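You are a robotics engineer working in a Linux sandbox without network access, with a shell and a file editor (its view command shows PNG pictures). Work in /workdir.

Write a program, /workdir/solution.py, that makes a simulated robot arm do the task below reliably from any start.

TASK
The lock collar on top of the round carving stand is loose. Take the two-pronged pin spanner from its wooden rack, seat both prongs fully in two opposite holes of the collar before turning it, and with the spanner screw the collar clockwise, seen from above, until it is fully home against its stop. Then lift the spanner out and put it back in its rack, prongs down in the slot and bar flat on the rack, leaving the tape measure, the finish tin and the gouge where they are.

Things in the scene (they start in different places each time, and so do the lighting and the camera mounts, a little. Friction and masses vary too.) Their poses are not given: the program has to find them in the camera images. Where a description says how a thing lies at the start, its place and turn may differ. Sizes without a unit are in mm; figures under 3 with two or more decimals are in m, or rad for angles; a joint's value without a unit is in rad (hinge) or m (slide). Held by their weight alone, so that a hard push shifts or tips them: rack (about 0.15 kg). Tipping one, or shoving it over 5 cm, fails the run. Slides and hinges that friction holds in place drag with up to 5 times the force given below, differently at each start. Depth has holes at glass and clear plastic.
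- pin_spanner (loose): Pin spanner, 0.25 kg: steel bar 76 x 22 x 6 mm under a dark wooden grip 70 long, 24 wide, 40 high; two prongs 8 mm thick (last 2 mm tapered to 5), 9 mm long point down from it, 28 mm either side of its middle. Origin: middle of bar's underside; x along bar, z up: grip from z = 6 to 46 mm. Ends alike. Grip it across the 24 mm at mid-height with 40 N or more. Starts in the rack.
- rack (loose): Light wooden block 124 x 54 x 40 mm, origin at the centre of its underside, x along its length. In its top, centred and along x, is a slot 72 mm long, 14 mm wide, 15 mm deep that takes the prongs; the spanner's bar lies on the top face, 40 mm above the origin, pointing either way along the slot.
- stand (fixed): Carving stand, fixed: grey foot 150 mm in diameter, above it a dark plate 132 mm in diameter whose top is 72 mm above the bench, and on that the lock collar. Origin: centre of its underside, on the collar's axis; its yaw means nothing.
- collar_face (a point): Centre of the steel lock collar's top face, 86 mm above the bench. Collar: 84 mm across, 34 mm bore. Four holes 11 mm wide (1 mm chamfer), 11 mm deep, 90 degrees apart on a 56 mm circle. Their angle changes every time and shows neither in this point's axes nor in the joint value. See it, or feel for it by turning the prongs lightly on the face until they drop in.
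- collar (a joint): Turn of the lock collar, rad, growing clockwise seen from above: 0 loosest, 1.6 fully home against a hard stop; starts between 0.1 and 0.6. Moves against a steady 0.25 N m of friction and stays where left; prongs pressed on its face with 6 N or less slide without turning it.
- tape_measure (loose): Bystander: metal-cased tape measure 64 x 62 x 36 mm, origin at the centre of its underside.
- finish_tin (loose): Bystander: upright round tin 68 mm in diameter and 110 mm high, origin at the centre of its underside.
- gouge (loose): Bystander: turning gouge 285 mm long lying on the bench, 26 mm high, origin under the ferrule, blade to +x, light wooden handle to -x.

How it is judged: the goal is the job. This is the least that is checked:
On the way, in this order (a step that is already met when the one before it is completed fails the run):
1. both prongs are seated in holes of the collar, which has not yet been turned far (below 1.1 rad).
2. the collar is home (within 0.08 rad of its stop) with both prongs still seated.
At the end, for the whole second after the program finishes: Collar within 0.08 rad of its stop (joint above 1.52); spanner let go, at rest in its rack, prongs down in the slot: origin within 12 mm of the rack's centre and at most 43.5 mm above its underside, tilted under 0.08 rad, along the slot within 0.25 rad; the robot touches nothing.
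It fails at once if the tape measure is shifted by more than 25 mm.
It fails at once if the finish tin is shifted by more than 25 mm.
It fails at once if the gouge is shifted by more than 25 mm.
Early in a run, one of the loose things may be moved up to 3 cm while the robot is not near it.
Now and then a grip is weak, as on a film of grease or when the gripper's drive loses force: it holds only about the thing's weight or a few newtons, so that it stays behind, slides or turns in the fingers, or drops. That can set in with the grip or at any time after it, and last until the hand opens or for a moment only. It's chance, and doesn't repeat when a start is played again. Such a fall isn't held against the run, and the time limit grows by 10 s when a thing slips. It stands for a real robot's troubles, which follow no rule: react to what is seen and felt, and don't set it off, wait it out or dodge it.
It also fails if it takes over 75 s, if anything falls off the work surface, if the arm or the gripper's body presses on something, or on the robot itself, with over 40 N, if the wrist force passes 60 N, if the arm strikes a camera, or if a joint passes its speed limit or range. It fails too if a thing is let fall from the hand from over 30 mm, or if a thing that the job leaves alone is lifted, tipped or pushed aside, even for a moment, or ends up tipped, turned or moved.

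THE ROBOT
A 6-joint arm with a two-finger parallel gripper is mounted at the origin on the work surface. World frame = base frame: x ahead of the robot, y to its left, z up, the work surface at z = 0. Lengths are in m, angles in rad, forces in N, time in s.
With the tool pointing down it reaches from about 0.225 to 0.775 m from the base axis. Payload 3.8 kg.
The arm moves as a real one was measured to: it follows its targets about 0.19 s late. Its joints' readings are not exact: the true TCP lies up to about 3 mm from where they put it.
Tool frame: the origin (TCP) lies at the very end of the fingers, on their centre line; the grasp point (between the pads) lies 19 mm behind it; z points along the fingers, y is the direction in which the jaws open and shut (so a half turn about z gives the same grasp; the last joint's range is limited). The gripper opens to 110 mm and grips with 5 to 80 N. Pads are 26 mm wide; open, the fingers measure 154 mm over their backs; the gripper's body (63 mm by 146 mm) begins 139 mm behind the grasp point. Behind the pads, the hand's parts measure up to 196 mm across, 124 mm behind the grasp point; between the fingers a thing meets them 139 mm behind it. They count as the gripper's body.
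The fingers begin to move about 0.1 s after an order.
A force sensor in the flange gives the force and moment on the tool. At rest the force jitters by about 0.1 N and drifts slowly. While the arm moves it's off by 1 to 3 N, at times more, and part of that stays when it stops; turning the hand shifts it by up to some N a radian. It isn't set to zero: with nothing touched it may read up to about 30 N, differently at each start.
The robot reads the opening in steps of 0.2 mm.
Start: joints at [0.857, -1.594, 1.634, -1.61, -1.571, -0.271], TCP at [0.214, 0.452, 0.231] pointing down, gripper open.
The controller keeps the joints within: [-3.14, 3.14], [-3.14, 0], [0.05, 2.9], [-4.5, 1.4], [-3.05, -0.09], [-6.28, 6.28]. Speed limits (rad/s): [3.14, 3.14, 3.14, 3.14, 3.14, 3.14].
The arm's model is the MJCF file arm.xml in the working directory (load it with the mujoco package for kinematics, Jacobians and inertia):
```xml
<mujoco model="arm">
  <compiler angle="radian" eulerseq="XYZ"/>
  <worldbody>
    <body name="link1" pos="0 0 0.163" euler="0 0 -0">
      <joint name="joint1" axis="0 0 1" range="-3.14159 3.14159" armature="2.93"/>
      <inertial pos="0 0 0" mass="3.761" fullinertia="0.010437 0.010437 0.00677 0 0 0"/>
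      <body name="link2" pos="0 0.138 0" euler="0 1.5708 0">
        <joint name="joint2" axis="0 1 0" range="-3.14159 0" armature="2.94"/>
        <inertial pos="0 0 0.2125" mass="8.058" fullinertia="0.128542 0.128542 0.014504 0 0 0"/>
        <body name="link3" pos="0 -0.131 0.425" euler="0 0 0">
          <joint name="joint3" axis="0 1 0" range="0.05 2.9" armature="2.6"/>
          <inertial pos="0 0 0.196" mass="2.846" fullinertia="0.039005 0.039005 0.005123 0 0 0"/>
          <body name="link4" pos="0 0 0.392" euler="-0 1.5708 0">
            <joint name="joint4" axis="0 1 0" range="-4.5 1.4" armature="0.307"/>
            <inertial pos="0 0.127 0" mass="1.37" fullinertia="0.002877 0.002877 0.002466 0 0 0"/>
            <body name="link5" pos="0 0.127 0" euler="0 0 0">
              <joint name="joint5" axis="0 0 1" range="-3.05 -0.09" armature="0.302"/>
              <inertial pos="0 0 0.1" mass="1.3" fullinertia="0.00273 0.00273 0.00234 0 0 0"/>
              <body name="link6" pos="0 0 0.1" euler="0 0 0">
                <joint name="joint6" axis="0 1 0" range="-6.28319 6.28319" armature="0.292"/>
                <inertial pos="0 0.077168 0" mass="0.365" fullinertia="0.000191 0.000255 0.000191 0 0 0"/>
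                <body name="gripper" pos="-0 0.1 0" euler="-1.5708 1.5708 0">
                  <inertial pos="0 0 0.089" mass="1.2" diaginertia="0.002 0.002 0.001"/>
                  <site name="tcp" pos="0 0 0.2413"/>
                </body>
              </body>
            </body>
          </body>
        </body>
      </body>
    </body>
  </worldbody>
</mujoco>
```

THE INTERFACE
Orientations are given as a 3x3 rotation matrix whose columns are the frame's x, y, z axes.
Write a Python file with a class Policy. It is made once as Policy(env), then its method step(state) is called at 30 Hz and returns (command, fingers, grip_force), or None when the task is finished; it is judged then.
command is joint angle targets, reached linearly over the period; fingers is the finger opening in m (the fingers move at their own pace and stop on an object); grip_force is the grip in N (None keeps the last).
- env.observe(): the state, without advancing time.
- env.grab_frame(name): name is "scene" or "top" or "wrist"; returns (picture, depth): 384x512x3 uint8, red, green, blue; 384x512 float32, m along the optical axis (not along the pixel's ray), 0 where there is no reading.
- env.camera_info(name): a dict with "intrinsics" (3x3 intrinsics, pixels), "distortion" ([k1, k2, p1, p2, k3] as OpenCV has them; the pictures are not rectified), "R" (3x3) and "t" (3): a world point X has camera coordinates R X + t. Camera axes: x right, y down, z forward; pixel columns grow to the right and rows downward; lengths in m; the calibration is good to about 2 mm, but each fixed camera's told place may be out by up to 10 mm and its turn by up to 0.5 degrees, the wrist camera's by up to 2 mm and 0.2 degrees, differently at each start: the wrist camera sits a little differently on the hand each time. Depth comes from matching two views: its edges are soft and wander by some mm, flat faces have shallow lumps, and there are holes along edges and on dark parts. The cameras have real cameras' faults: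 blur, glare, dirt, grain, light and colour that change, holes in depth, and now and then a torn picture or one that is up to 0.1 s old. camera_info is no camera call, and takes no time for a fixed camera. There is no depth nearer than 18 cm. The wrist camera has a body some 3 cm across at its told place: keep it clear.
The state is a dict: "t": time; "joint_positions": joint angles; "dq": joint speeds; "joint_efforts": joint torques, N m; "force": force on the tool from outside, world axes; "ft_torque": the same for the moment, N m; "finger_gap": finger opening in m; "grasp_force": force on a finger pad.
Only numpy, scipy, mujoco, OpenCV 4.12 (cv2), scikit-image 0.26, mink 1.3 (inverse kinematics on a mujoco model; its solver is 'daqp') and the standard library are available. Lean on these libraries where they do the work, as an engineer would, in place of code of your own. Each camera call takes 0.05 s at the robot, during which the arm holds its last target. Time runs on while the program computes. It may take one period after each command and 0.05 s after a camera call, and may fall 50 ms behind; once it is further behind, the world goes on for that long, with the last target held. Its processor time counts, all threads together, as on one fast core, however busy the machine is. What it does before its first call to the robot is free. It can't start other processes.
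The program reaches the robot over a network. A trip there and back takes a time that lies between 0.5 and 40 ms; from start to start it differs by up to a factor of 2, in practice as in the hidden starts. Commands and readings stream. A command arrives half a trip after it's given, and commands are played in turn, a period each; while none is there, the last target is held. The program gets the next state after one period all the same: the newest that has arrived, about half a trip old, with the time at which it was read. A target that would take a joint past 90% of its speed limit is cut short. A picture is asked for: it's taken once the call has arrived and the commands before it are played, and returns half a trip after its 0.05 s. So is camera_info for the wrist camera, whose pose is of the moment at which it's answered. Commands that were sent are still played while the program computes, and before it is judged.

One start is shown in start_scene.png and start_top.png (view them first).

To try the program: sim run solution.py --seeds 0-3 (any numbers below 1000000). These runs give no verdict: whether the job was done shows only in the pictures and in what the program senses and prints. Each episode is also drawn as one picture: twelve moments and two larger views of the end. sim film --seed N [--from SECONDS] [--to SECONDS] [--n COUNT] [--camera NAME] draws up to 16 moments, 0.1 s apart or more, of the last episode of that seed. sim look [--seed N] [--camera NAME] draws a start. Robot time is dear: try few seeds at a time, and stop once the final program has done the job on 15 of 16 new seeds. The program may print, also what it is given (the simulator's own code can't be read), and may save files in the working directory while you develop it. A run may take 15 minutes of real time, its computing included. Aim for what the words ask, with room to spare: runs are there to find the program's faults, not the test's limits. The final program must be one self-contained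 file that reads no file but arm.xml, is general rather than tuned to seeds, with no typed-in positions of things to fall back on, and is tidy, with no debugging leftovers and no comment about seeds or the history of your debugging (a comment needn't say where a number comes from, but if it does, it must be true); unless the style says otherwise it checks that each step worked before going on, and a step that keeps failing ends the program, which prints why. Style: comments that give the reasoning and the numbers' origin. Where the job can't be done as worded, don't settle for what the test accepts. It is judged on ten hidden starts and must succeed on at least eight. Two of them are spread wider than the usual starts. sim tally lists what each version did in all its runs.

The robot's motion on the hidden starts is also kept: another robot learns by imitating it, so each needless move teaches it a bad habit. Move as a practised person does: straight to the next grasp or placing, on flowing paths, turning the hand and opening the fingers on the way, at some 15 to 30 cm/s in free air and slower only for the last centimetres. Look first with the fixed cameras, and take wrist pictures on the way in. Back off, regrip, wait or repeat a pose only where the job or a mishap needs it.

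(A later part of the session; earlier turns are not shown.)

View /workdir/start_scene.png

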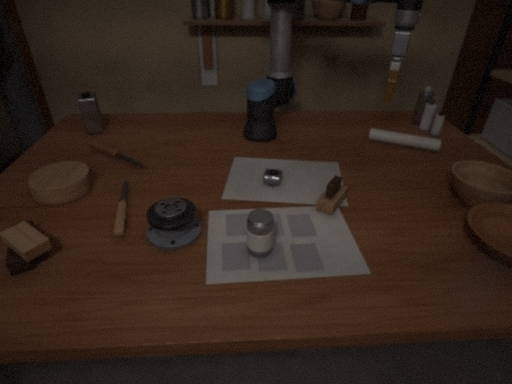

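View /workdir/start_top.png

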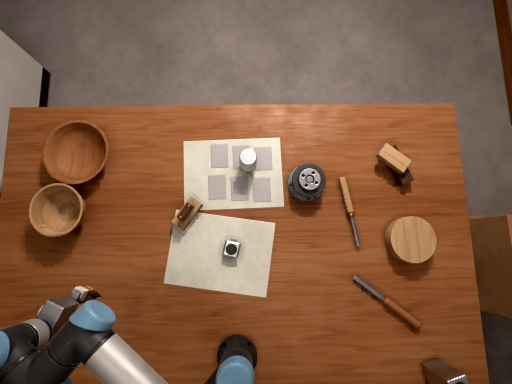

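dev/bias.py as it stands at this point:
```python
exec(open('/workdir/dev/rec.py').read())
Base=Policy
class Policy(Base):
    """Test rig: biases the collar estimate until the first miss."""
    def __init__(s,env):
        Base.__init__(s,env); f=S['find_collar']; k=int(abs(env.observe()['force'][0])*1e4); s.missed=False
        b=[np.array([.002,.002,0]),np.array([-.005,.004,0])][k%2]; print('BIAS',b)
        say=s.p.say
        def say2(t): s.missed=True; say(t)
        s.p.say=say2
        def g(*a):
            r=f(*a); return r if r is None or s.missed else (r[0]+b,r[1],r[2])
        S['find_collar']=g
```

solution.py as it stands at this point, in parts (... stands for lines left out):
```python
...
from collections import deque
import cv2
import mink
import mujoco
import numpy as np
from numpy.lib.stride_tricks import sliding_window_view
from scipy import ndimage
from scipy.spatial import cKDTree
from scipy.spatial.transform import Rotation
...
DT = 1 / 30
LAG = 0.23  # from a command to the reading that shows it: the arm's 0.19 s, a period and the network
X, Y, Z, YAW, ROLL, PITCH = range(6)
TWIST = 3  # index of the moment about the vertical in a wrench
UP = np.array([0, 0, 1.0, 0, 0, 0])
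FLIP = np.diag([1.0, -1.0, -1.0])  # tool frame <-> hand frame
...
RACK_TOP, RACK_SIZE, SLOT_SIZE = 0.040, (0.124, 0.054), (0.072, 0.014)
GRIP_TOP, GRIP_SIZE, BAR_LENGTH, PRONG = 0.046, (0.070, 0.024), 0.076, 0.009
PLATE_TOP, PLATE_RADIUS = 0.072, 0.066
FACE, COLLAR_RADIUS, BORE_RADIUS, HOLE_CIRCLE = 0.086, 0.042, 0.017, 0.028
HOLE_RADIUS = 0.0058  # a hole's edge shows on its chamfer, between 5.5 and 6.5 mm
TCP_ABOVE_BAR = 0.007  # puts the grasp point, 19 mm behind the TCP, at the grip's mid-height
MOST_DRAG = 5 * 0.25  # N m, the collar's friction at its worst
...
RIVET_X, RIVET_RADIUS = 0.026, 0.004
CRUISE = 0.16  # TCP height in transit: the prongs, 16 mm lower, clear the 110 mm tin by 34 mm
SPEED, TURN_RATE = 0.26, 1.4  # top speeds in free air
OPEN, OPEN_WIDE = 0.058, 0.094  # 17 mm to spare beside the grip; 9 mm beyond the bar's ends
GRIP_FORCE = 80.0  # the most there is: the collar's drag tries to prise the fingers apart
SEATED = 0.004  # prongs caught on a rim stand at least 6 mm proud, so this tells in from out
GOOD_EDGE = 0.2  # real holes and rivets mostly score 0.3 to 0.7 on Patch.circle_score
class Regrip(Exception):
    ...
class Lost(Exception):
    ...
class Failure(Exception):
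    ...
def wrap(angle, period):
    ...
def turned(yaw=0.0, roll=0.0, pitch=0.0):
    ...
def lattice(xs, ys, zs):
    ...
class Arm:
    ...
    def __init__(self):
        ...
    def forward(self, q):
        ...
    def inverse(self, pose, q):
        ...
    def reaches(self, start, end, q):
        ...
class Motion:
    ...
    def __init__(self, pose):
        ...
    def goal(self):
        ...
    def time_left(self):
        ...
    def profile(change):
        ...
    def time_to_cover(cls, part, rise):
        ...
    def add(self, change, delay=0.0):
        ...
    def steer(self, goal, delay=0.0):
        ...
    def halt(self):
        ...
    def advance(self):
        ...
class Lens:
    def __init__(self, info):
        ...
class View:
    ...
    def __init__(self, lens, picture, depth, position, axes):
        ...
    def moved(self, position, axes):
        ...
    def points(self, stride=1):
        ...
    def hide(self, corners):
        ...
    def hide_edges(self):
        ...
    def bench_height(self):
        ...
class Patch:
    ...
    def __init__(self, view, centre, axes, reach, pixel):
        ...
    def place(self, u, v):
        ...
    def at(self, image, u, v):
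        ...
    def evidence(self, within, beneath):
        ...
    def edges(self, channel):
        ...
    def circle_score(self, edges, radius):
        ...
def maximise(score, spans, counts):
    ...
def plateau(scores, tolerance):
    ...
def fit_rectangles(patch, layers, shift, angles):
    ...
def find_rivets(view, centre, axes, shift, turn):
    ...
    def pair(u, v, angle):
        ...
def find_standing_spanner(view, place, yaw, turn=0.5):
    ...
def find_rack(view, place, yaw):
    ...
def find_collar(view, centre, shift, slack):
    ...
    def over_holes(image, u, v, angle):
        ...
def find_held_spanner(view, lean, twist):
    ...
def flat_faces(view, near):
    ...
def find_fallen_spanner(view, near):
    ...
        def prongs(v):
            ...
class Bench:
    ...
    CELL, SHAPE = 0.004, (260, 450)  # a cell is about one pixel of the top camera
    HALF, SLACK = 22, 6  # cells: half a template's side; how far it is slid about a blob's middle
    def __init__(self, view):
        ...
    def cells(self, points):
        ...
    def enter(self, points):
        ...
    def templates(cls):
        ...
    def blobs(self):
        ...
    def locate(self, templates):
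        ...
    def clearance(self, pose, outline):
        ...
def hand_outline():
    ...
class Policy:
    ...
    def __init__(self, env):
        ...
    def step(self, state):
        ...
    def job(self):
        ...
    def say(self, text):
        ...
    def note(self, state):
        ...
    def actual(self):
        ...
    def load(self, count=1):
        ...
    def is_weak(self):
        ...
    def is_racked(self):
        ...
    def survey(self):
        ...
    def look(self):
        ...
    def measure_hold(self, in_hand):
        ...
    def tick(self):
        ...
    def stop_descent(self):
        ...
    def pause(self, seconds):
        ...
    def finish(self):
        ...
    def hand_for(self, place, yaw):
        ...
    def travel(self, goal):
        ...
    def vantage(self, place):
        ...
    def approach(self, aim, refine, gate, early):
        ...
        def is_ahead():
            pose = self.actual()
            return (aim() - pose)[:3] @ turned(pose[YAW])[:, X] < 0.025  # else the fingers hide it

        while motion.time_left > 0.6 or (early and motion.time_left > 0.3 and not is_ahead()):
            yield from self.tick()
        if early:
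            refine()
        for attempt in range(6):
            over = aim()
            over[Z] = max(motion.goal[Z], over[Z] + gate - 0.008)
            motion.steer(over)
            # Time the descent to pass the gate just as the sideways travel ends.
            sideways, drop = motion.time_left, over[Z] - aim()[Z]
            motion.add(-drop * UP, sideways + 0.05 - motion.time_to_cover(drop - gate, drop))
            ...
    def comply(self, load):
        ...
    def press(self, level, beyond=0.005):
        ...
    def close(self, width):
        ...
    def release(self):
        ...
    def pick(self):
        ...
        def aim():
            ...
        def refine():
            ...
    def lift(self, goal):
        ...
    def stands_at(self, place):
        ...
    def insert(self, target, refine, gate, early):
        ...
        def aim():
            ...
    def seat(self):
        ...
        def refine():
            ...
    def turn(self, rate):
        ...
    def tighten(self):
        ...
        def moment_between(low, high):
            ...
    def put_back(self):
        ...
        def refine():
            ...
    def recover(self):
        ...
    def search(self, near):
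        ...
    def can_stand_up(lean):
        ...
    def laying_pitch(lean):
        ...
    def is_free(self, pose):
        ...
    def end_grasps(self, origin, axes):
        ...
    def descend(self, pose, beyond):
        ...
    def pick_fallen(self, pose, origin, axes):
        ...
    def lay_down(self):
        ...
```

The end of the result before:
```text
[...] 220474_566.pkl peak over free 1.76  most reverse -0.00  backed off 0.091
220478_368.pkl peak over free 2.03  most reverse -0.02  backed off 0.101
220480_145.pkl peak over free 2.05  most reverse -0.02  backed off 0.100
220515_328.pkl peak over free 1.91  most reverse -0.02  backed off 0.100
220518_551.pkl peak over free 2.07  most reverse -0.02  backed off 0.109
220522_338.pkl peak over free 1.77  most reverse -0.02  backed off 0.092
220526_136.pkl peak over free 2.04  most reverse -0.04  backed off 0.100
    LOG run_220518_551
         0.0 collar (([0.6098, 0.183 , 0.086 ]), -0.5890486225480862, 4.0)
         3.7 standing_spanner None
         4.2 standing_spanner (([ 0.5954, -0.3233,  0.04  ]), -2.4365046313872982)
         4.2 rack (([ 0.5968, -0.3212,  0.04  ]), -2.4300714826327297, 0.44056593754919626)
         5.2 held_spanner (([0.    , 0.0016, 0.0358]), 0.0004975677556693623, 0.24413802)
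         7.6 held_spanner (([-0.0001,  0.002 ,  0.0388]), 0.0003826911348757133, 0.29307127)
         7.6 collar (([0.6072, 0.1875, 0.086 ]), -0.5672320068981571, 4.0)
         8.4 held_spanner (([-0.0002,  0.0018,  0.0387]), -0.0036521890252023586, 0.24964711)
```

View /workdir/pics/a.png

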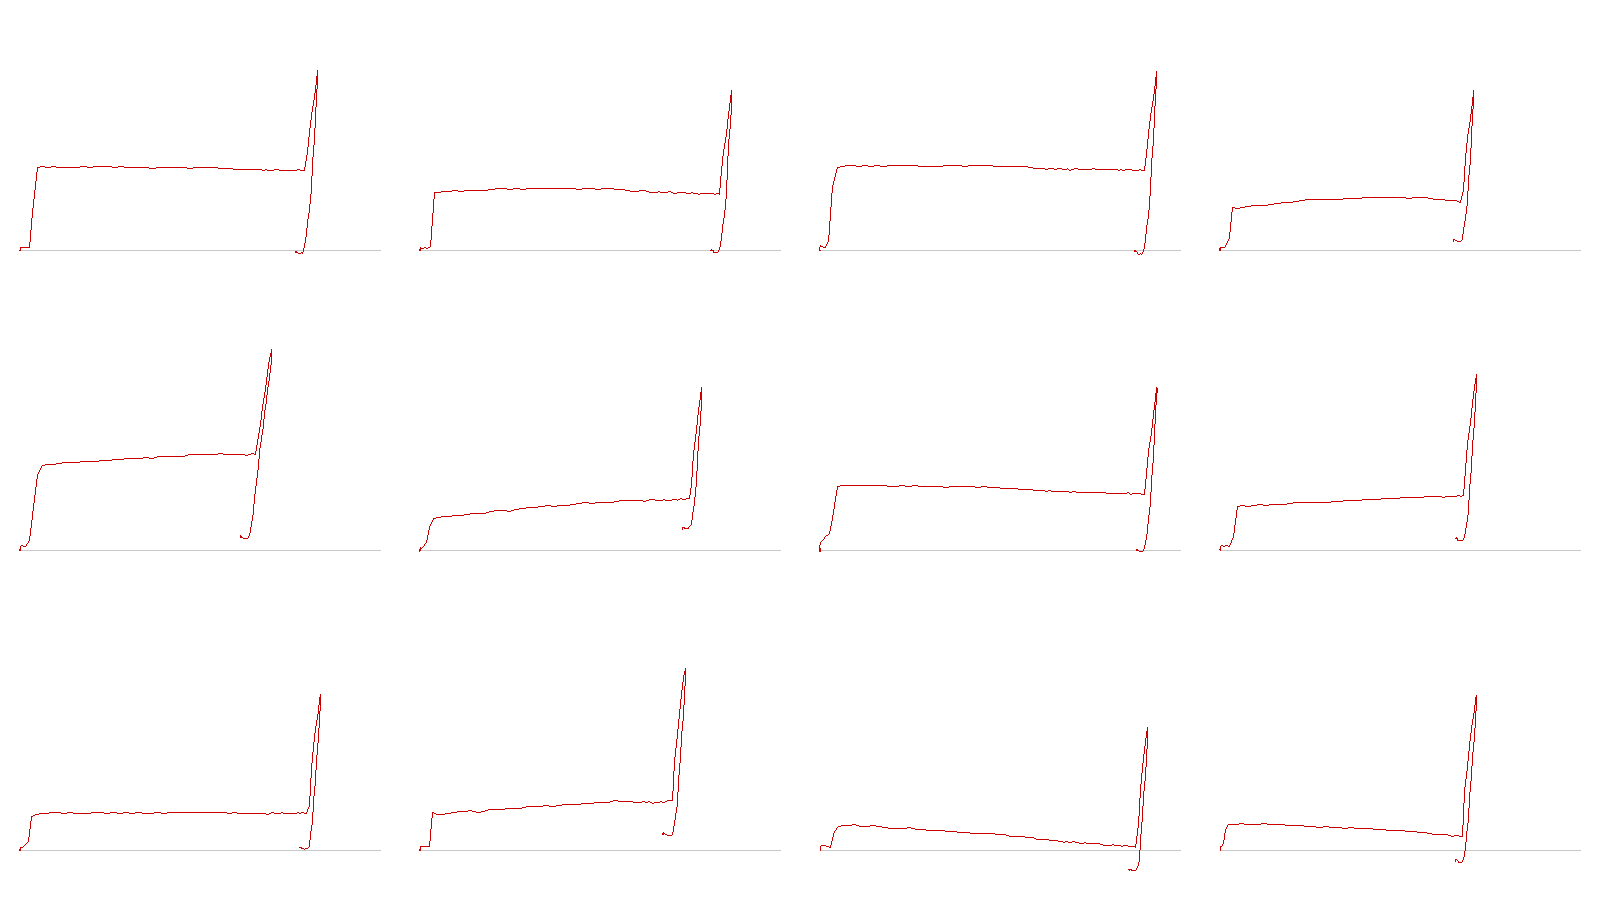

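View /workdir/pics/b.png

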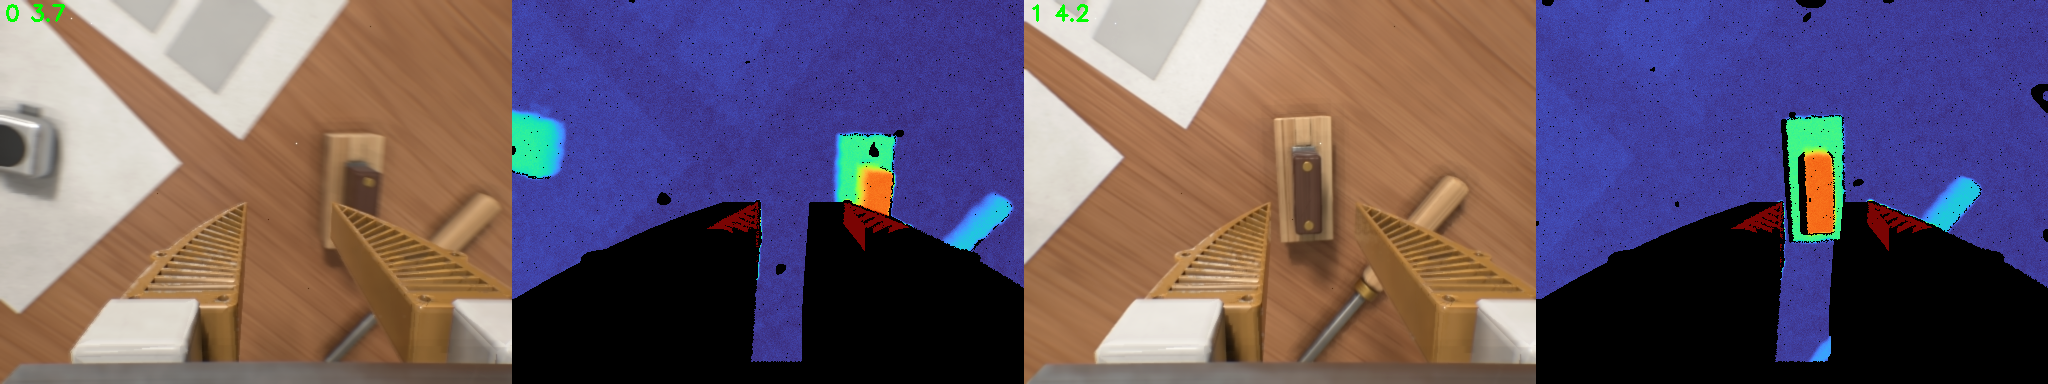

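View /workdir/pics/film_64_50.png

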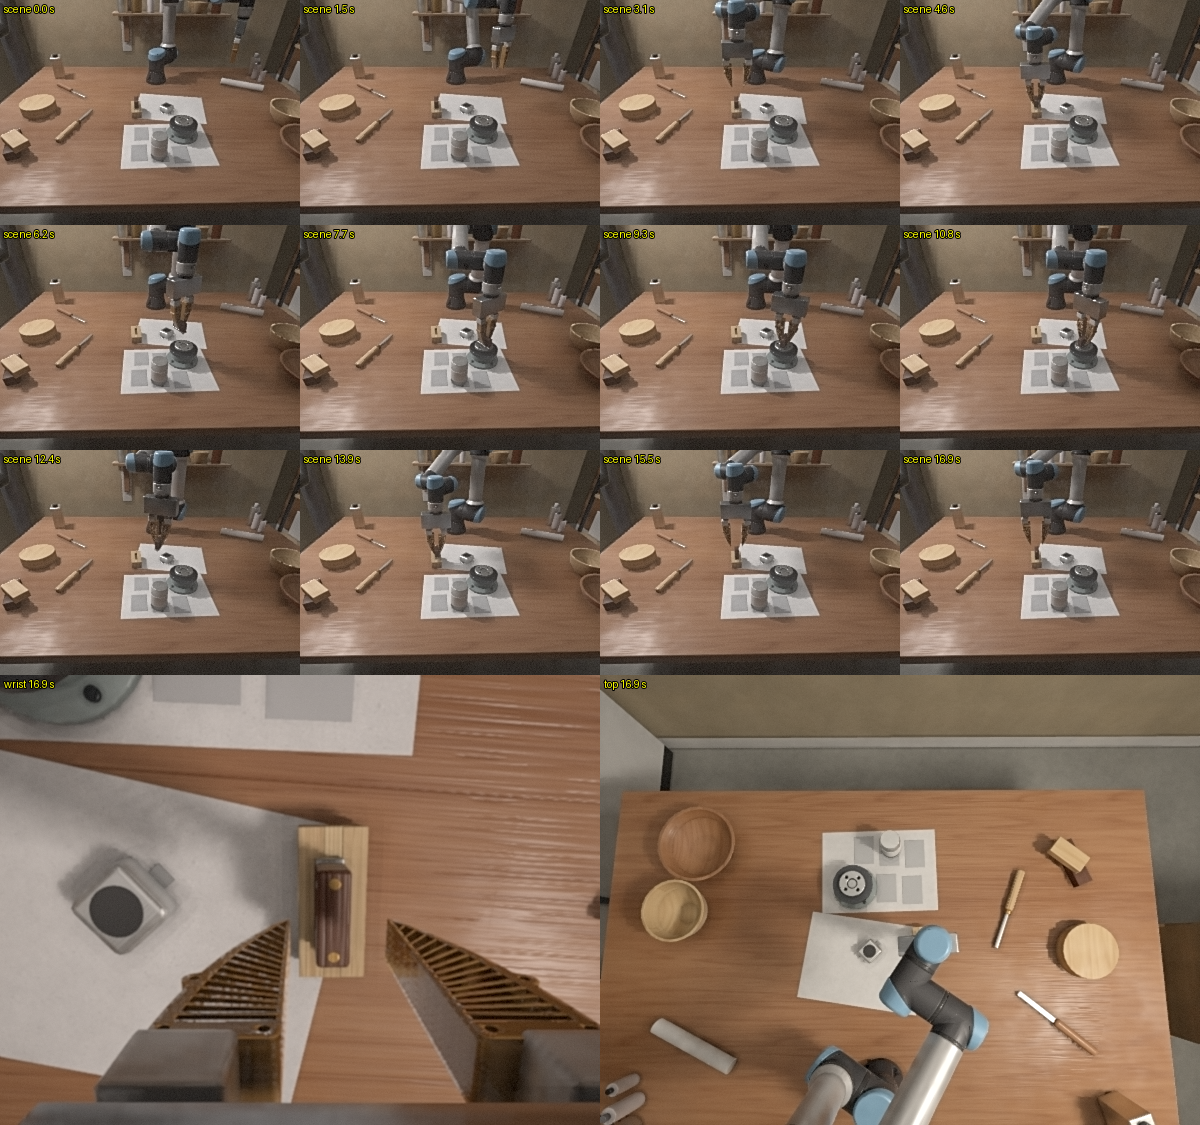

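```bash
cd /workdir; cat > dev/mid.py <<'E'
exec(open('/workdir/dev/rec.py').read())
Base=Policy
class Policy(Base):
    """Test rig: orders a low grip force mid-turn until the hand opens, and corrupts the remembered rack place by 3 cm."""
    rng=None; phase=0; moved=False
    def step(s,st):
        r=Base.step(s,st); p=s.p
        if s.rng is None:
            s.rng=np.random.default_rng(int(abs(st['force'][0])*1e4)); s.at=s.rng.choice([.5,1.05,9]); s.dir=s.rng.integers(4)*np.pi/2
        if r is None: return r
        if s.phase==0 and (p.progress>s.at or (p.progress>.9 and p.load()[3]>1.6)): s.phase=1; print('WEAK',st['t'],p.progress,s.at)
        if s.phase==1 and r[1]>0: s.phase=2
        if p.progress>.3 and not s.moved:
            s.moved=True; a=p.rack_yaw+s.dir; p.rack=p.rack+.03*np.array([np.cos(a),np.sin(a),0]); print('RACK',s.dir,p.rack)
        return (r[0],r[1],12.) if s.phase==1 else r
E
sim run dev/mid.py --seeds 60-65 2>&1 | awk '/^seed|peaks|LOG/{print;on=0;next} /RACK/{on=1} on' | grep -vE "held_sp|drawn" | cut -c1-160
```

```text
seed 60: ran (17.19 s, 0.1 s of it while the program computed)
  peaks (forces smoothed over 0.04 s; joint_speed as a share of its limit): {'wrist_N': 21.15, 'joint_speed': 0.29}
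    LOG run_220612_452
    RACK 0.0 [0.4149 0.0307 0.04  ]
    WEAK 7.7083 0.5093886499356086 0.5
      7.8 s: the grip gave way on the turn; taking a new hold
         8.1 standing_spanner (([ 0.536 , -0.1239,  0.086 ]), -2.5939986088068574)
         9.2 press gap -0.0001 [-3.2  2.6  4.7  0.1]
     10.9 s: the collar is home after 1.16 rad of the hand, with 2.3 N m
        12.7 rack (([0.4374, 0.05  , 0.04  ]), -2.425620392291766, 0.4724535362053943)
        13.3 rack (([0.4368, 0.0506, 0.04  ]), -2.4392895098534706, 0.2902601114524308)
        14.8 press gap 0.0000 [-1.4  0.3  9.5  0. ]
        15.9 standing_spanner (([0.4378, 0.0508, 0.04  ]), -2.420770991334952)
        15.9 rack (([0.4375, 0.0513, 0.04  ]), -2.430212437814697, 0.4277828888146467)
     15.9 s: done: the collar is home and the spanner is in its rack
seed 61: ran (19.88 s, 0.07 s of it while the program computed)
  peaks (forces smoothed over 0.04 s; joint_speed as a share of its limit): {'wrist_N': 8.67, 'joint_speed': 0.53}
    LOG run_220612_893
    RACK 3.141592653589793 [0.6751 0.1566 0.04  ]
    WEAK 8.3083 0.5090520020942539 0.5
      8.4 s: the grip gave way on the turn; taking a new hold
         8.7 standing_spanner (([ 0.498, -0.104,  0.086]), -1.7308618975736645)
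         9.8 press gap -0.0000 [-1.   0.5  3.5 -0. ]
     11.5 s: the collar is home after 1.17 rad of the hand, with 2.4 N m
        13.8 rack (([0.6509, 0.1388, 0.04  ]), -2.512407577823256, 0.07489417493343353)
        14.2 rack (([0.6512, 0.1398, 0.04  ]), -2.510410160992128, 0.017909476533532143)
        15.5 rack (([0.6515, 0.1384, 0.04  ]), -2.4868385401142463, 0.5295433267470329)
        16.2 rack (([0.651 , 0.1375, 0.04  ]), -2.4946404376000544, 0.27841653394442734)
        17.4 press gap 0.0000 [-1.4 -0.4  6.   0. ]
        18.6 standing_spanner (([0.6508, 0.1377, 0.04  ]), -2.487233030192647)
        18.6 rack (([0.6511, 0.138 , 0.04  ]), -2.4906964603702795, 0.4284643898868272)
     18.6 s: done: the collar is home and the spanner is in its rack
seed 62: ran (19.98 s, 0.05 s of it while the program computed)
  peaks (forces smoothed over 0.04 s; joint_speed as a share of its limit): {'wrist_N': 8.01, 'joint_speed': 0.29}
    LOG run_220612_280
    RACK 3.141592653589793 [0.5753 0.1302 0.04  ]
    WEAK 7.875 0.5017199780616952 0.5
      7.9 s: the grip gave way on the turn; taking a new hold
         8.3 standing_spanner (([ 0.6295, -0.0994,  0.086 ]), -2.7402442867615755)
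         9.5 press gap -0.0001 [-1.5  0.5  4.   0. ]
     11.8 s: the collar is home after 1.38 rad of the hand, with 2.4 N m
        13.8 rack (([0.5497, 0.1156, 0.04  ]), -2.6413192035894744, 0.05470530688762665)
        14.2 rack (([0.5502, 0.1153, 0.04  ]), -2.6097311669447616, 0.020188864320516586)
        15.6 rack (([0.5497, 0.1134, 0.04  ]), -2.6109806894236485, 0.5232425684569985)
        16.3 rack (([0.5493, 0.114 , 0.04  ]), -2.6074823103210654, 0.2973474690350153)
        17.5 press gap 0.0000 [-1.2  0.3  5.6  0. ]
        18.7 standing_spanner (([0.5498, 0.1143, 0.04  ]), -2.603778606617362)
        18.7 rack (([0.5499, 0.1144, 0.04  ]), -2.6066160380892973, 0.4448062479496002)
     18.7 s: done: the collar is home and the spanner is in its rack
seed 63: ran (20.07 s, 0.19 s of it while the program computed)
  peaks (forces smoothed over 0.04 s; joint_speed as a share of its limit): {'wrist_N': 7.09, 'joint_speed': 0.38}
    LOG run_220612_029
    RACK 0.0 [0.5347 0.2629 0.04  ]
    WEAK 9.4083 1.058940204223961 1.05
      9.5 s: the grip gave way on the turn; taking a new hold
         9.8 standing_spanner (([ 0.5638, -0.2143,  0.086 ]), -3.1555310227712217)
        10.9 press gap -0.0001 [-1.1  1.1  3.7  0. ]
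     12.6 s: the collar is home after 1.39 rad of the hand, with 2.4 N m
        15.5 rack (([0.5631, 0.2531, 0.04  ]), -3.4248331321405248, 0.4876067404465009)
        16.1 rack (([0.563 , 0.2535, 0.04  ]), -3.425490311596188, 0.2961516550151251)
        17.6 press gap 0.0002 [-1.5 -0.4  6.3  0. ]
        18.7 standing_spanner (([0.5636, 0.2539, 0.04  ]), -3.425490311596188)
        18.7 rack (([0.5634, 0.2534, 0.04  ]), -3.4229098798906157, 0.4330836832523346)
     18.7 s: done: the collar is home and the spanner is in its rack
seed 64: ran (23.57 s, 0.1 s of it while the program computed)
  peaks (forces smoothed over 0.04 s; joint_speed as a share of its limit): {'wrist_N': 19.84, 'joint_speed': 0.33}
    LOG run_220659_501
    RACK 1.5707963267948966 [0.5092 0.163  0.04  ]
    WEAK 8.7167 1.0634526600992427 1.05
      8.8 s: the grip gave way on the turn; taking a new hold
         9.1 standing_spanner (([ 0.5954, -0.1492,  0.086 ]), -3.1742507119785235)
        10.2 press gap -0.0001 [-1.5 -0.3  4.1 -0. ]
     12.3 s: the collar is home after 1.55 rad of the hand, with 2.1 N m
        14.6 rack (([0.5033, 0.191 , 0.04  ]), -2.938634114670589, 0.40102500236162575)
        15.1 rack (([0.5027, 0.1975, 0.04  ]), -2.9380130656194536, 0.2933810127358283)
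        17.5 press gap 0.0085 [ 0.8  0.4 11.   0. ]
     17.6 s: the prongs did not go in; looking again
        19.0 rack (([0.5016, 0.1927, 0.04  ]), -2.9380130656194536, 0.7220820034703901)
        19.9 rack (([0.5034, 0.191 , 0.04  ]), -2.9101164911460278, 0.3144563827463376)
        21.1 press gap -0.0001 [-2.8 -0.3  7.1  0. ]
        22.3 standing_spanner (([0.5038, 0.1916, 0.04  ]), -2.9101164911460278)
        22.3 rack (([0.5039, 0.1916, 0.04  ]), -2.923132529641342, 0.43178117275238037)
     22.3 s: done: the collar is home and the spanner is in its rack
seed 65: ran (20.04 s, 0.06 s of it while the program computed)
  peaks (forces smoothed over 0.04 s; joint_speed as a share of its limit): {'wrist_N': 7.79, 'joint_speed': 0.51}
    LOG run_220666_135
    RACK 0.0 [0.4509 0.2186 0.04  ]
    WEAK 8.3833 0.5168763513757503 0.5
      8.4 s: the grip gave way on the turn; taking a new hold
         8.7 standing_spanner (([ 0.6417, -0.2542,  0.086 ]), -1.223153963190989)
         9.9 press gap -0.0001 [-1.3  0.1  4.5  0. ]
     12.6 s: the collar is home after 1.38 rad of the hand, with 1.6 N m
        15.6 rack (([0.4268, 0.235 , 0.04  ]), -0.6215194613627439, 0.5036070321195869)
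        16.2 rack (([0.4263, 0.2347, 0.04  ]), -0.6283825350668688, 0.2906462540549617)
        17.6 press gap 0.0000 [-1.1 -0.4  6.9  0. ]
        18.7 standing_spanner (([0.4266, 0.2351, 0.04  ]), -0.6283825350668689)
        18.7 rack (([0.4265, 0.2349, 0.04  ]), -0.6283825350668688, 0.43275806307792664)
     18.7 s: done: the collar is home and the spanner is in its rack
```

```bash
cd /workdir; python - <<'E'
s=open('solution.py').read()
def rep(a,b):
    global s
    assert s.count(a)==1,(s.count(a),a); s=s.replace(a,b)
rep("""            motion.steer(over)
            # Time the descent to pass the gate just as the sideways travel ends.
            sideways, drop = motion.time_left, over[Z] - aim()[Z]
""","""            # Time the descent to pass the gate just as the sideways travel ends. A correction of some
            # centimetres ends briskly, and the arm needs up to its lag to catch up with that.
            catch_up = min(LAG, 7 * np.linalg.norm((over - motion.goal)[:2]))
            motion.steer(over)
            sideways, drop = motion.time_left + catch_up, over[Z] - aim()[Z]
""")
open('solution.py','w').write(s)
E
awk 'length>120{print FILENAME": "FNR}' solution.py; wc -l solution.py; sed -n '/^class Policy/,$p' solution.py
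```

```text
1224 solution.py
class Policy:
    """The job is one generator, which yields a command each period."""

    def __init__(self, env):
        self.env, self.arm = env, Arm()
        self.templates, self.outline = Bench.templates(), hand_outline()
        self.history = deque(maxlen=12)
        self.note(env.observe())
        self.q, self.fingers = self.state["joint_positions"], self.state["finger_gap"]
        position, axes = self.arm.forward(self.q)
        self.motion = Motion(np.array([*position, np.arctan2(axes[Y, X], axes[X, X]), 0, 0]))

        # What the cameras have found; survey() fills these in.
        self.bench = self.lens = self.mount = self.rack = self.rack_yaw = self.collar = self.holes = None
        self.surveyed_collar = None  # where the stand is on the map of the bench
        self.rest = None  # origin and yaw of the spanner where it last stood; None while it is lost
        self.calibrated = False
        # The hold: the spanner's origin in the hand frame, its lean, and its yaw (a quarter turn
        # when held by the ends). Shaken: the grip has been weak since these were last seen.
        self.offset, self.lean, self.twist = np.zeros(3), 0.0, 0.0
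        self.holding = self.shaken = False
        self.zero = np.zeros(4)  # what the force sensor reads with nothing touched
        self.progress, self.home = 0.0, False
        self.script = self.job()

    def step(self, state):
        self.note(state)
        try:
            return next(self.script, None)
        except Failure as failure:
            self.say(f"giving up: {failure}")
            return None

    def job(self):
        self.survey()
        for _ in range(8):
            try:
                if self.rest is None:
                    yield from self.recover()
                if not (self.home and self.is_racked()):
                    yield from self.pick()
                    if not self.home:
                        yield from self.seat()
                        yield from self.tighten()
                    yield from self.put_back()
                self.say("done: the collar is home and the spanner is in its rack")
                return
            except Regrip as reason:
                self.say(f"{reason}; taking a new hold")
            except Lost as reason:
                self.say(f"{reason}; looking for it")
                self.rest = None
            self.motion.halt()
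            self.stop_descent()
            yield from self.release()
        raise Failure("the spanner keeps getting away")

    def say(self, text):
        print(f"{self.state['t']:5.1f} s: {text}")

    # ------------------------------------------------------------------ sensing

    def note(self, state):
        self.state = state
        if not self.history or state["t"] > self.history[-1]["t"]:
            self.history.append(state)

    def actual(self):
        """The pose that the joints report; it trails the commanded one by LAG."""
        position, axes = self.arm.forward(self.state["joint_positions"])
        commanded = self.motion.pose[3:]
        return np.r_[position, commanded + wrap(Rotation.from_matrix(axes).as_euler("ZXY") - commanded, 2 * np.pi)]

    def load(self, count=1):
        """Force, and moment about the vertical, beyond the sensor's zero; a mean of the last readings."""
        return np.mean([[*s["force"], s["ft_torque"][Z]] for s in list(self.history)[-count:]], axis=0) - self.zero

    def is_weak(self):
        return self.state["grasp_force"] < 0.85 * GRIP_FORCE  # a sound grip reads 77 N or more

    def is_racked(self):
        place, yaw = self.rest  # the slot lets the spanner stand 4 mm and 0.11 rad off; the rest is for error
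        return np.linalg.norm(place - self.rack) < 0.009 and abs(wrap(yaw - self.rack_yaw, np.pi)) < 0.18

    def survey(self):
        info = self.env.camera_info("wrist")
        position, axes = self.arm.forward(self.state["joint_positions"])
        self.lens = Lens(info)
        self.mount = axes.T @ (-info["R"].T @ info["t"] - position), axes.T @ info["R"].T
        # From above, the true things match to 6-11 mm rms and all others to over 20 mm. The oblique
        # scene camera tells them apart less well, so it is only the fallback.
        for name in ("top", "top", "top", "scene", "scene"):
            info = self.env.camera_info(name)
            view = View(Lens(info), *self.env.grab_frame(name), -info["R"].T @ info["t"], info["R"].T)
            self.bench = Bench(view)
            stand, rack = self.bench.locate(self.templates)
            if stand[0] < 0.018 and rack[0] < 0.015:
                break
        else:
            raise Failure("the fixed cameras do not show both the stand and the spanner in its rack")
        self.rack, self.rack_yaw = np.array([*rack[1:3], RACK_TOP]), rack[3]
        self.rest = self.rack, self.rack_yaw
        self.collar, self.holes = np.array([*stand[1:3], FACE]), 0.0
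        view.position[Z] -= self.bench.plane @ [*stand[1:3], 1]
        found = find_collar(view, self.collar, 0.012, 0.005)
        if found:
            self.collar, self.holes, _ = found
        self.surveyed_collar = self.collar

    def look(self):
        """A wrist view in the world, with the hand masked out. Also measures the hold, if any."""
        in_hand = View(self.lens, *self.env.grab_frame("wrist"), *self.mount)
        self.note(self.env.observe())
        if self.holding:
            self.measure_hold(in_hand)
            axes = turned(pitch=-self.lean) @ turned(self.twist)
            in_hand.hide(self.offset + lattice([-0.039, 0.039], [-0.013, 0.013], [0, GRIP_TOP]) @ axes.T)
        for side in (-1, 1):  # each finger's outline, as drawn over wrist pictures: half width, thickness, z
            in_hand.hide(np.vstack([lattice([-x, x], side * (self.state["finger_gap"] / 2 + np.array([0, y])), [z])
                                    for x, y, z in ((0.014, 0.004, -0.002), (0.016, 0.028, 0.05),
                                                    (0.018, 0.045, 0.13))]))
        # The picture is taken as the call's 0.05 s begin, but may be up to 0.1 s older. While the hand
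        # descends, the bench's apparent height tells the age; what remains of it is calibration error.
        times = [s["t"] for s in self.history]
        joints = np.array([s["joint_positions"] for s in self.history])
        options = []
        for age in (0.0, 0.033, 0.067, 0.1):
            q = np.array([np.interp(times[-1] - 0.05 - age, times, joint) for joint in joints.T])
            view = in_hand.moved(*self.arm.forward(q))
            error = view.bench_height()
            view.position[Z] -= error
            options.append((abs(error) + 0.03 * age, view))
            if abs(error) < 0.005:
                break
        return min(options, key=lambda option: option[0])[1]

    def measure_hold(self, in_hand):
        found = find_held_spanner(in_hand, self.lean, self.twist)
        if not found:
            return
        top, lean, score = found
        # Lumps in the depth tilt the top by 0.01 rad along its length and by more across it.
        if abs(lean - self.lean) > (0.1 if self.twist else 0.025):
            self.lean = lean
        offset = top - turned(pitch=-self.lean) @ [0, 0, GRIP_TOP]
        if score > GOOD_EDGE or np.linalg.norm(offset - self.offset) > 0.004:  # depth alone is good to 3 mm
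            self.offset = offset
        self.shaken = False

    # ------------------------------------------------------------------- moving

    def tick(self):
        self.motion.advance()
        self.q = self.arm.inverse(self.motion.pose, self.q)
        yield self.q, self.fingers, GRIP_FORCE
        if self.holding:
            if self.is_weak() and not self.shaken:
                self.shaken = True
                self.stop_descent()  # it may be falling, and the fingers must not land on it
            if self.state["finger_gap"] < (0.05 if self.twist else 0.012):
                raise Lost("the spanner has left the fingers")

    def stop_descent(self):
        motion = self.motion
        motion.steps[:, Z] = np.maximum(motion.steps[:, Z], 0) * (motion.goal[Z] > motion.pose[Z])
        motion.pose[Z] = max(motion.pose[Z], self.actual()[Z])

    def pause(self, seconds):
        for _ in range(round(seconds / DT)):
            yield from self.tick()

    def finish(self):
        while self.motion.time_left:
            yield from self.tick()

    def hand_for(self, place, yaw):
        """The hand pose that stands the held spanner's origin at place, its bar along yaw."""
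        angles = [yaw - self.twist, 0.0, self.lean]
        return np.r_[place - turned(*angles) @ self.offset, angles]

    def travel(self, goal):
        """Plan an arc to the cruising height over goal, rising first if the hand is low."""
        motion = self.motion
        over = goal.copy()
        over[Z] = max(CRUISE, goal[Z] + 0.035)
        rise, delay = over[Z] - motion.goal[Z], 0.0
        if rise > 0.01:
            # Straight up for 33 mm: a spanner that stays behind is out of the fingers, 39 mm
            # deep in them, before they have gone a millimetre sideways.
            motion.add(rise * UP)
            delay = motion.time_to_cover(0.033, rise)
        motion.steer(over, delay)

    def vantage(self, place):
        """Stop where place lies 6 cm out on the camera's side, clear of the fingers in the picture."""
        pose = self.motion.goal
        aside = 0.06 if abs(pose[PITCH]) < 0.4 else 0.0  # a leaning hand sees down between its fingers
        pose[:3] = [*place[:2], CRUISE - 0.025] + turned(pose[YAW]) @ [aside, 0, 0]
        self.travel(pose)
        yield from self.finish()
        yield from self.pause(0.2)

    def approach(self, aim, refine, gate, early):
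        """Follow the planned arc down towards aim(), which refine() corrects with a wrist picture.

        If early, a picture is taken as the arc ends, to take out the fixed camera's error. The
        deciding one is taken gate above the aim, where the hand goes straight down, so that the
        picture's age hardly matters. The descent only stops if that picture is poor or surprising.
        """
        motion = self.motion

        def is_ahead():
            pose = self.actual()
            return (aim() - pose)[:3] @ turned(pose[YAW])[:, X] < 0.025  # else the fingers hide it

        while motion.time_left > 0.6 or (early and motion.time_left > 0.3 and not is_ahead()):
            yield from self.tick()
        if early:
            refine()
        for attempt in range(6):
            over = aim()
            over[Z] = max(motion.goal[Z], over[Z] + gate - 0.008)
            # Time the descent to pass the gate just as the sideways travel ends. A correction of some
            # centimetres ends briskly, and the arm needs up to its lag to catch up with that.
            catch_up = min(LAG, 7 * np.linalg.norm((over - motion.goal)[:2]))
            motion.steer(over)
            sideways, drop = motion.time_left + catch_up, over[Z] - aim()[Z]
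            motion.add(-drop * UP, sideways + 0.05 - motion.time_to_cover(drop - gate, drop))
            yield from self.pause(sideways)
            while motion.pose[Z] > aim()[Z] + gate and motion.time_left:
                yield from self.tick()
            before = aim()
            seen = refine()
            change = aim() - before
            # The rest of the descent leaves time to shift this far before anything is near.
            if seen and np.linalg.norm(change[:3]) + HOLE_CIRCLE * np.linalg.norm(change[3:]) < 0.006 + gate / 7:
                motion.steer(aim())
                return
            motion.halt()
            if not seen and attempt:
                yield from self.vantage(aim())
                refine()
        raise Failure("the wrist camera gives no steady fix on the target")

    def comply(self, load):
        """Give way sideways, at 0.5 mm/s per N beyond the 1.5 N by which the sensor wanders."""
        push = np.linalg.norm(load[:2])
        if push > 1.5:
            self.motion.pose[:2] += 0.0005 * DT * load[:2] * (1 - 1.5 / push)

    def press(self, level, beyond=0.005):
        """End a descent by feel: until contact near the TCP height level, or until stuck above it.

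        The arm is some 17 N/mm stiff and stops 0.1 s late, so the creep of 15 mm/s could meet a
        rim with 30 N, and the last 5 mm/s meet the seat with 10 N.
        """
        motion = self.motion
        self.zero += self.load(5)
        stuck = 0.0
        while True:
            load, z = self.load(), self.actual()[Z]
            high = z - level > PRONG + 0.003  # still fast here, and the sensor is off by up to 3 N
            touching = load[Z] > (6.0 if high else 3.5)
            if z < level - beyond or (touching and z < level + SEATED) or stuck > 1.5:
                break
            if touching:  # lean on it with about 14 N and let the chamfers lead the prongs in
                motion.steps[:, Z] = 0
                motion.pose[Z] = z - 0.0008 + 0.0001 * max(0, load[Z] - 25)
                stuck += DT
            elif motion.time_left < 0.15:  # a spanner that has slid down lands up to 39 mm early
                motion.pose[Z] -= DT * np.interp(motion.pose[Z] - level, [0, 0.001, 0.04, 0.05],
                                                 [0.005, 0.015, 0.015, 0.06])
            if high and not touching:
                self.zero += 0.25 * load
            else:
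                self.comply(load)
            yield from self.tick()
        motion.halt()
        motion.pose[Z] = z - 0.0004  # leaves about 6 N

    def close(self, width):
        """Close on a thing of that width, slowly enough not to knock it."""
        while self.fingers > width - 0.024:
            self.fingers -= 0.006
            yield from self.tick()
        self.fingers = 0.0
        for _ in range(9):  # the fingers trail their order by 0.1 to 0.2 s
            yield from self.tick()
            if not self.is_weak():
                break
        # The pads give 2 mm, and up to 7 mm at their tips; the bar is 6 mm longer than the grip.
        if not width - 0.010 < self.state["finger_gap"] < width + 0.007:
            raise Lost("the fingers have not closed on the spanner")
        self.holding, self.shaken = True, False

    def release(self):
        self.holding = self.shaken = False
        self.fingers = OPEN_WIDE if self.twist else OPEN
        for _ in range(20):
            if self.state["finger_gap"] > self.fingers - 0.015:
                break
            yield from self.tick()

    # -------------------------------------------------------------------- steps

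    def pick(self):
        """Grip the spanner where it stands, in the rack or in the collar."""
        motion = self.motion
        place, yaw = self.rest
        swing = wrap(yaw - motion.pose[YAW], np.pi)  # its ends are alike
        away = place + [0, 0, TCP_ABOVE_BAR] - motion.pose[:3]
< truncated lines 313-385 >
...early)
            yield from self.press(self.hand_for(*target())[Z])
            if self.shaken or not self.stands_at(target()[0]):
                self.look()  # it may have moved in the fingers
            if self.stands_at(target()[0]):
                self.rest = target()
                return
            self.say("the prongs did not go in; looking again")
            yield from self.vantage(target()[0])
            early = True
        raise Failure("the prongs do not go in")

    def seat(self):
        if self.rest[0][Z] > PLATE_TOP and self.stands_at(self.collar):  # only the hold was renewed
            yield from self.press(self.actual()[Z], beyond=0.002)
            return
        # The turn is 1.25 rad on average. Starting half of it anticlockwise of the rack's yaw
        # makes for the least turning of the hand, there and back.
        wanted = self.motion.pose[YAW] + 0.62
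        self.holes = wanted + wrap(self.holes - wanted, np.pi / 2)
        weight = 0.0

        def refine():
            nonlocal weight
            found = find_collar(self.look(), self.collar, 0.04, 0.003)
            if not found:
                return False
            centre, angle, count = found
            # On the move, an old picture puts the collar too far ahead, by up to 0.1 s of travel.
            # That is more than the fixed camera's error, so a surprise of that kind is not believed.
            travel = (self.motion.pose - self.actual())[:3] * [1, 1, 0] * 0.1 / LAG
            if np.linalg.norm(travel) > 0.008:
                centre -= travel * np.clip((centre - self.collar) @ travel / (travel @ travel), 0, 1)
            self.collar = centre
            if count:  # close up, the spanner hides most of the holes, so earlier views keep their say
                turn = wrap(angle - self.holes, np.pi / 2)
                weight = count + (weight if abs(turn) < 0.08 else 0)
                self.holes += turn * count / weight
            return count > 0

        yield from self.insert(lambda: (self.collar, self.holes), refine, 0.022, early=True)
        if np.linalg.norm(self.offset + [0, 0, TCP_ABOVE_BAR]) > 0.009 or abs(self.lean) > 0.1:
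            raise Regrip("the spanner has slid in the fingers")

    def turn(self, rate):
        """One period of turning clockwise about the spanner's middle, bearing down with about 6 N."""
        pose, load = self.motion.pose, self.load()
        pivot = np.array([self.offset[X], 0, 0])  # the pads centre it in y, whatever the camera says
        pose[:3] += (turned(pose[YAW]) - turned(pose[YAW] - rate * DT)) @ pivot
        pose[YAW] -= rate * DT
        pose[Z] += 0.00008 * DT * (load[Z] - 6)
        self.comply(load)
        self.rest = self.collar, self.actual()[YAW]
        yield from self.tick()
        if self.is_weak() or self.state["finger_gap"] > GRIP_SIZE[1] + 0.003:
            raise Regrip("the grip gave way on the turn")

    def tighten(self):
        """Turn until the moment climbs clear of the collar's steady drag, then take the strain off."""
        motion, start, earlier = self.motion, self.actual()[YAW], self.progress
        rate, angles, moments = 0.0, [], []

        def moment_between(low, high):
            chosen = [m for a, m in zip(angles, moments) if low < a < high]
            return np.median(chosen) if chosen else None

        while not self.home:
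            # At least 1.0 rad is to go, so only after that can the stop come: slow down for it.
            wanted = 0.9 if earlier + start - motion.pose[YAW] < 0.95 else 0.33
            rate += np.clip(wanted - rate, -0.08, 0.15)
            yield from self.turn(rate)
            angle, moment = start - self.actual()[YAW], self.load(2)[TWIST]
            angles.append(angle)
            moments.append(moment)
            self.progress = earlier + angle
            if angle > 1.95:  # 1.5 rad at the most, plus the play of the prongs and the give of the pads
                raise Failure("the collar's stop does not come")
            # The sensor's zero drifts by up to 0.5 N m a radian, so the drag to beat is that of a moment
            # ago. The first 0.3 rad take up the play; there, only the worst drag is a safe bound.
            drag = moment_between(max(0.25, angle - 0.16), angle - 0.04) if self.progress > 0.9 else None
            if moment < (MOST_DRAG + 0.5 * angle if drag is None else drag) + 0.3:
                continue
            # Back off until the moment is nearly gone. The arm's lag adds 0.06 rad, which leaves the
            # prongs loose in the middle of their 0.11 rad of play, without turning the collar back.
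            first = moment_between(0.25, 0.42)
            slack = 0.3 + (drag - first if drag is not None and first is not None else 0.0)
            peak, rate = moment, 0.0
            while moment > slack and start - motion.pose[YAW] > angle - 0.25:
                yield from self.turn(-0.5 if motion.pose[YAW] < self.actual()[YAW] else -0.25)
                moment = self.load()[TWIST]
                peak = max(peak, moment)
            # The lag also carries the hand a little on, and only a hard stop answers that with more.
            self.home = drag is None or peak > drag + 0.45
            if not self.home:
                self.zero[TWIST] += slack - 0.3
                start, earlier, angles, moments = self.actual()[YAW], self.progress, [], []
        self.say(f"the collar is home after {self.progress:.2f} rad of the hand, with {peak:.1f} N m")

    def put_back(self):
        """Stand the spanner in the rack, let go, and see that it stays there."""
        motion = self.motion
        yaw = motion.pose[YAW] + self.twist
        self.rack_yaw = yaw + wrap(self.rack_yaw - yaw, np.pi)
        if self.twist:  # the hand leans far out to one side of the rack: take a side that has room
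            yaws = self.rack_yaw, self.rack_yaw - np.pi * np.sign(self.rack_yaw - yaw)
            self.rack_yaw = next((y for y in yaws if self.is_free(self.hand_for(self.rack, y))), None)
            if self.rack_yaw is None:
                raise Failure("there is no room beside the rack to stand the spanner up")
        trusted = not self.twist  # the joints' errors are only the same as at the pick in the same posture

        def refine():
            nonlocal trusted
            place, yaw, filled = find_rack(self.look(), self.rack, self.rack_yaw)
            # Past the spanner, only an end of the rack shows: the view at the pick was the better one.
            if filled > 0.1 and (not trusted or np.linalg.norm(place - self.rack) > 0.003):
                self.rack, self.rack_yaw = place, yaw
            trusted = False
            return filled > 0.1

        yield from self.insert(lambda: (self.rack, self.rack_yaw), refine, 0.04, early=bool(self.twist))
        yield from self.release()
        motion.add(0.07 * UP)
        yield from self.finish()
        for _ in range(3):
            view = self.look()
            self.rest = find_standing_spanner(view, self.rack, self.rack_yaw)
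            if self.rest:
                self.rack, self.rack_yaw, _ = find_rack(view, self.rack, self.rack_yaw)
                if self.is_racked():
                    return
        raise Lost("the spanner is not standing in the slot")

    # ----------------------------------------------------------- after a fall

    def recover(self):
        """Find the spanner, and unless it stands in the rack or the collar, stand it in the rack."""
        near = self.actual()[:3]
        # The map shows the scene as it began, the arm and the racked spanner included, with 1 cm of noise.
        self.bench.corner += (self.collar - self.surveyed_collar)[:2]
        self.surveyed_collar = self.collar
        heights = ndimage.median_filter(self.bench.map, 3)
        self.bench.map = np.where((heights < 0.012) | (heights > CRUISE), 0, heights)
        rack = lattice(*[np.arange(-s / 2, s / 2, 0.002) for s in RACK_SIZE], [0])
        self.bench.enter(self.rack + rack @ turned(self.rack_yaw).T)
        for _ in range(3):
            fallen = yield from self.search(near)
            if self.rest:
                return
            pose = next(self.end_grasps(*fallen), None)
            if pose is None:
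                raise Failure("the fingers cannot get at the fallen spanner")
            yield from self.pick_fallen(pose, *fallen)
            if self.can_stand_up(self.lean):
                yield from self.put_back()
                return
            near = yield from self.lay_down()
        raise Failure("the fallen spanner cannot be stood up")

    def search(self, near):
        """Look around near. Sets self.rest if the spanner stands, else returns its origin and axes."""
        motion = self.motion
        self.fingers = OPEN_WIDE
        motion.add(max(0.0, 0.14 - motion.pose[Z]) * UP)  # clear of the spanner, wherever that is
        yield from self.finish()
        motion.steer(motion.pose * [1, 1, 1, 1, 0, 0])
        for u, v in ((0, 0), (0.09, 0), (-0.09, 0), (0, 0.12), (0, -0.12), (0.18, 0)):
            place = near + turned(motion.goal[YAW]) @ [u, v, 0]
            for _ in range(2):
                yield from self.vantage(place)
                view = self.look()
                for fixture in (self.rack, self.collar):
                    self.rest = find_standing_spanner(view, fixture, motion.pose[YAW], np.pi / 2)
                    if self.rest and fixture is self.rack:  # the fall may have knocked the rack
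                        self.rack, self.rack_yaw, _ = find_rack(view, *self.rest)
                    if self.rest and (self.is_racked() or np.linalg.norm(self.rest[0] - self.collar) < 0.007):
                        return None
                self.rest, fallen = None, find_fallen_spanner(view, place)
                if not fallen:
                    break
                origin, axes = fallen
                view.hide_edges()
                points = view.points()
                other = np.abs((points - origin) @ axes - [0, 0, 0.018]) > [0.044, 0.018, 0.034]
                points = points[other.any(axis=1) & (points[:, Z] < 0.13)]
                points[points[:, Z] < 0.006, Z] = 0
                self.bench.enter(points)
                if np.linalg.norm((origin - place)[:2]) < 0.09:  # else look again from closer by
                    return fallen
                place = origin
        raise Failure("the spanner is nowhere to be seen")

    @staticmethod
    def can_stand_up(lean):
        """Whether the hand stays well off the bench with the spanner upright, and its top in view."""
        return 0.5 < lean < 1.1

    @staticmethod
    def laying_pitch(lean):
        """The hand's pitch, nearest to upright, that lays the spanner on one of its sides."""
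        return wrap(lean + np.pi / 2, np.pi)

    def is_free(self, pose):
        """Whether the open hand can go to pose and come straight down there without touching."""
        return self.bench.clearance(pose, self.outline) > 0.002 and self.arm.reaches(self.motion.pose, pose, self.q)

    def end_grasps(self, origin, axes):
        """Free hand poses with the pads on the grip's ends, best first.

        Standing a spanner up takes a quarter turn about the jaws' axis, best shared evenly between
        the hand's pitch here and at the rack. Failing that, any hold will do to move it into the open.
        """
        options = []
        for twist in (-np.pi / 2, np.pi / 2):
            yaw, roll, tip = Rotation.from_matrix(axes @ turned(twist)).as_euler("ZXY")
            yaw = self.motion.pose[YAW] + wrap(yaw - self.motion.pose[YAW], 2 * np.pi)
            for pitch in np.arange(-0.95, 0.96, 0.19):
                lean = wrap(pitch - tip, 2 * np.pi)
                if self.can_stand_up(lean):
                    cost = abs(lean - np.pi / 4)
                elif abs(self.laying_pitch(lean)) < 0.9:
                    cost = 2 + abs(pitch) + abs(self.laying_pitch(lean)) + 0.2 * abs(yaw - self.motion.pose[YAW])
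                else:
                    continue
                # Fingertips at or just past the grip's middle: any deeper, and they would pinch the bar.
                for depth in (0.008, 0.004, 0.0, -0.004):
                    tcp = origin + axes[:, Z] * GRIP_TOP / 2 - turned(yaw, roll, pitch)[:, Z] * depth
                    options.append((cost - 20 * depth, np.r_[tcp, yaw, roll, pitch]))
        return (pose for _, pose in sorted(options, key=lambda option: option[0]) if self.is_free(pose))

    def descend(self, pose, beyond):
        """Travel to pose without a picture, and do the last centimetre by feel."""
        motion = self.motion
        self.travel(pose)
        motion.steer(pose + 0.012 * UP, motion.time_left - 0.15)
        yield from self.finish()
        yield from self.press(pose[Z], beyond)

    def pick_fallen(self, pose, origin, axes):
        self.twist = np.pi / 2
        yield from self.descend(pose, 0.003)  # it is a shallow hold, so take all the depth there is
        if self.actual()[Z] > pose[Z] + 0.006:
            raise Lost("the fingers are blocked above the spanner")
        self.motion.pose[Z] = self.actual()[Z] + 0.0005  # fingertips just off what it lies on
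        yield from self.close(GRIP_SIZE[0])
        if self.is_weak():
            raise Lost("the grip on the fallen spanner is weak")
        hand = turned(*pose[3:])
        self.offset = hand.T @ (origin - self.actual()[:3]) * [1, 0, 1]
        up = hand.T @ axes[:, Z]
        self.lean = np.arctan2(-up[X], up[Z])

    def lay_down(self):
        """Lay the spanner on its side at the nearest open place from which it can be stood up."""
        here, pitch = self.motion.pose.copy(), self.laying_pitch(self.lean)
        room = ndimage.distance_transform_edt(self.bench.map < 0.008) * Bench.CELL
        places = here[:3] * [1, 1, 0] + lattice(*[np.arange(-0.36, 0.37, 0.03)] * 2, [GRIP_SIZE[1] / 2])
        reach = np.linalg.norm(places[:, :2], axis=1)
        places = places[(room[self.bench.cells(places)[0]] > 0.08) & (reach > 0.35) & (reach < 0.6)]
        for place in sorted(places, key=lambda place: np.linalg.norm(place - here[:3])):
            for yaw in here[YAW] + np.array([0, 0.8, -0.8, 1.6, -1.6]):
                hand = turned(yaw, 0, pitch)
                axes = hand @ turned(pitch=-self.lean) @ turned(self.twist)
                pose = np.r_[place - hand @ self.offset, yaw, 0, pitch]
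                away = np.arctan2(-axes[Y, Z], -axes[X, Z])  # the next hold: leaning over the grip's top
                again = np.r_[place + axes[:, Z] * GRIP_TOP / 2, yaw + wrap(away - yaw, 2 * np.pi), 0, -0.9]
                if self.is_free(pose + 0.004 * UP) and self.is_free(again + 0.002 * UP):
                    yield from self.descend(pose, 0.005)
                    yield from self.release()
                    return place
        raise Failure("there is no open place to lay the spanner down")
```

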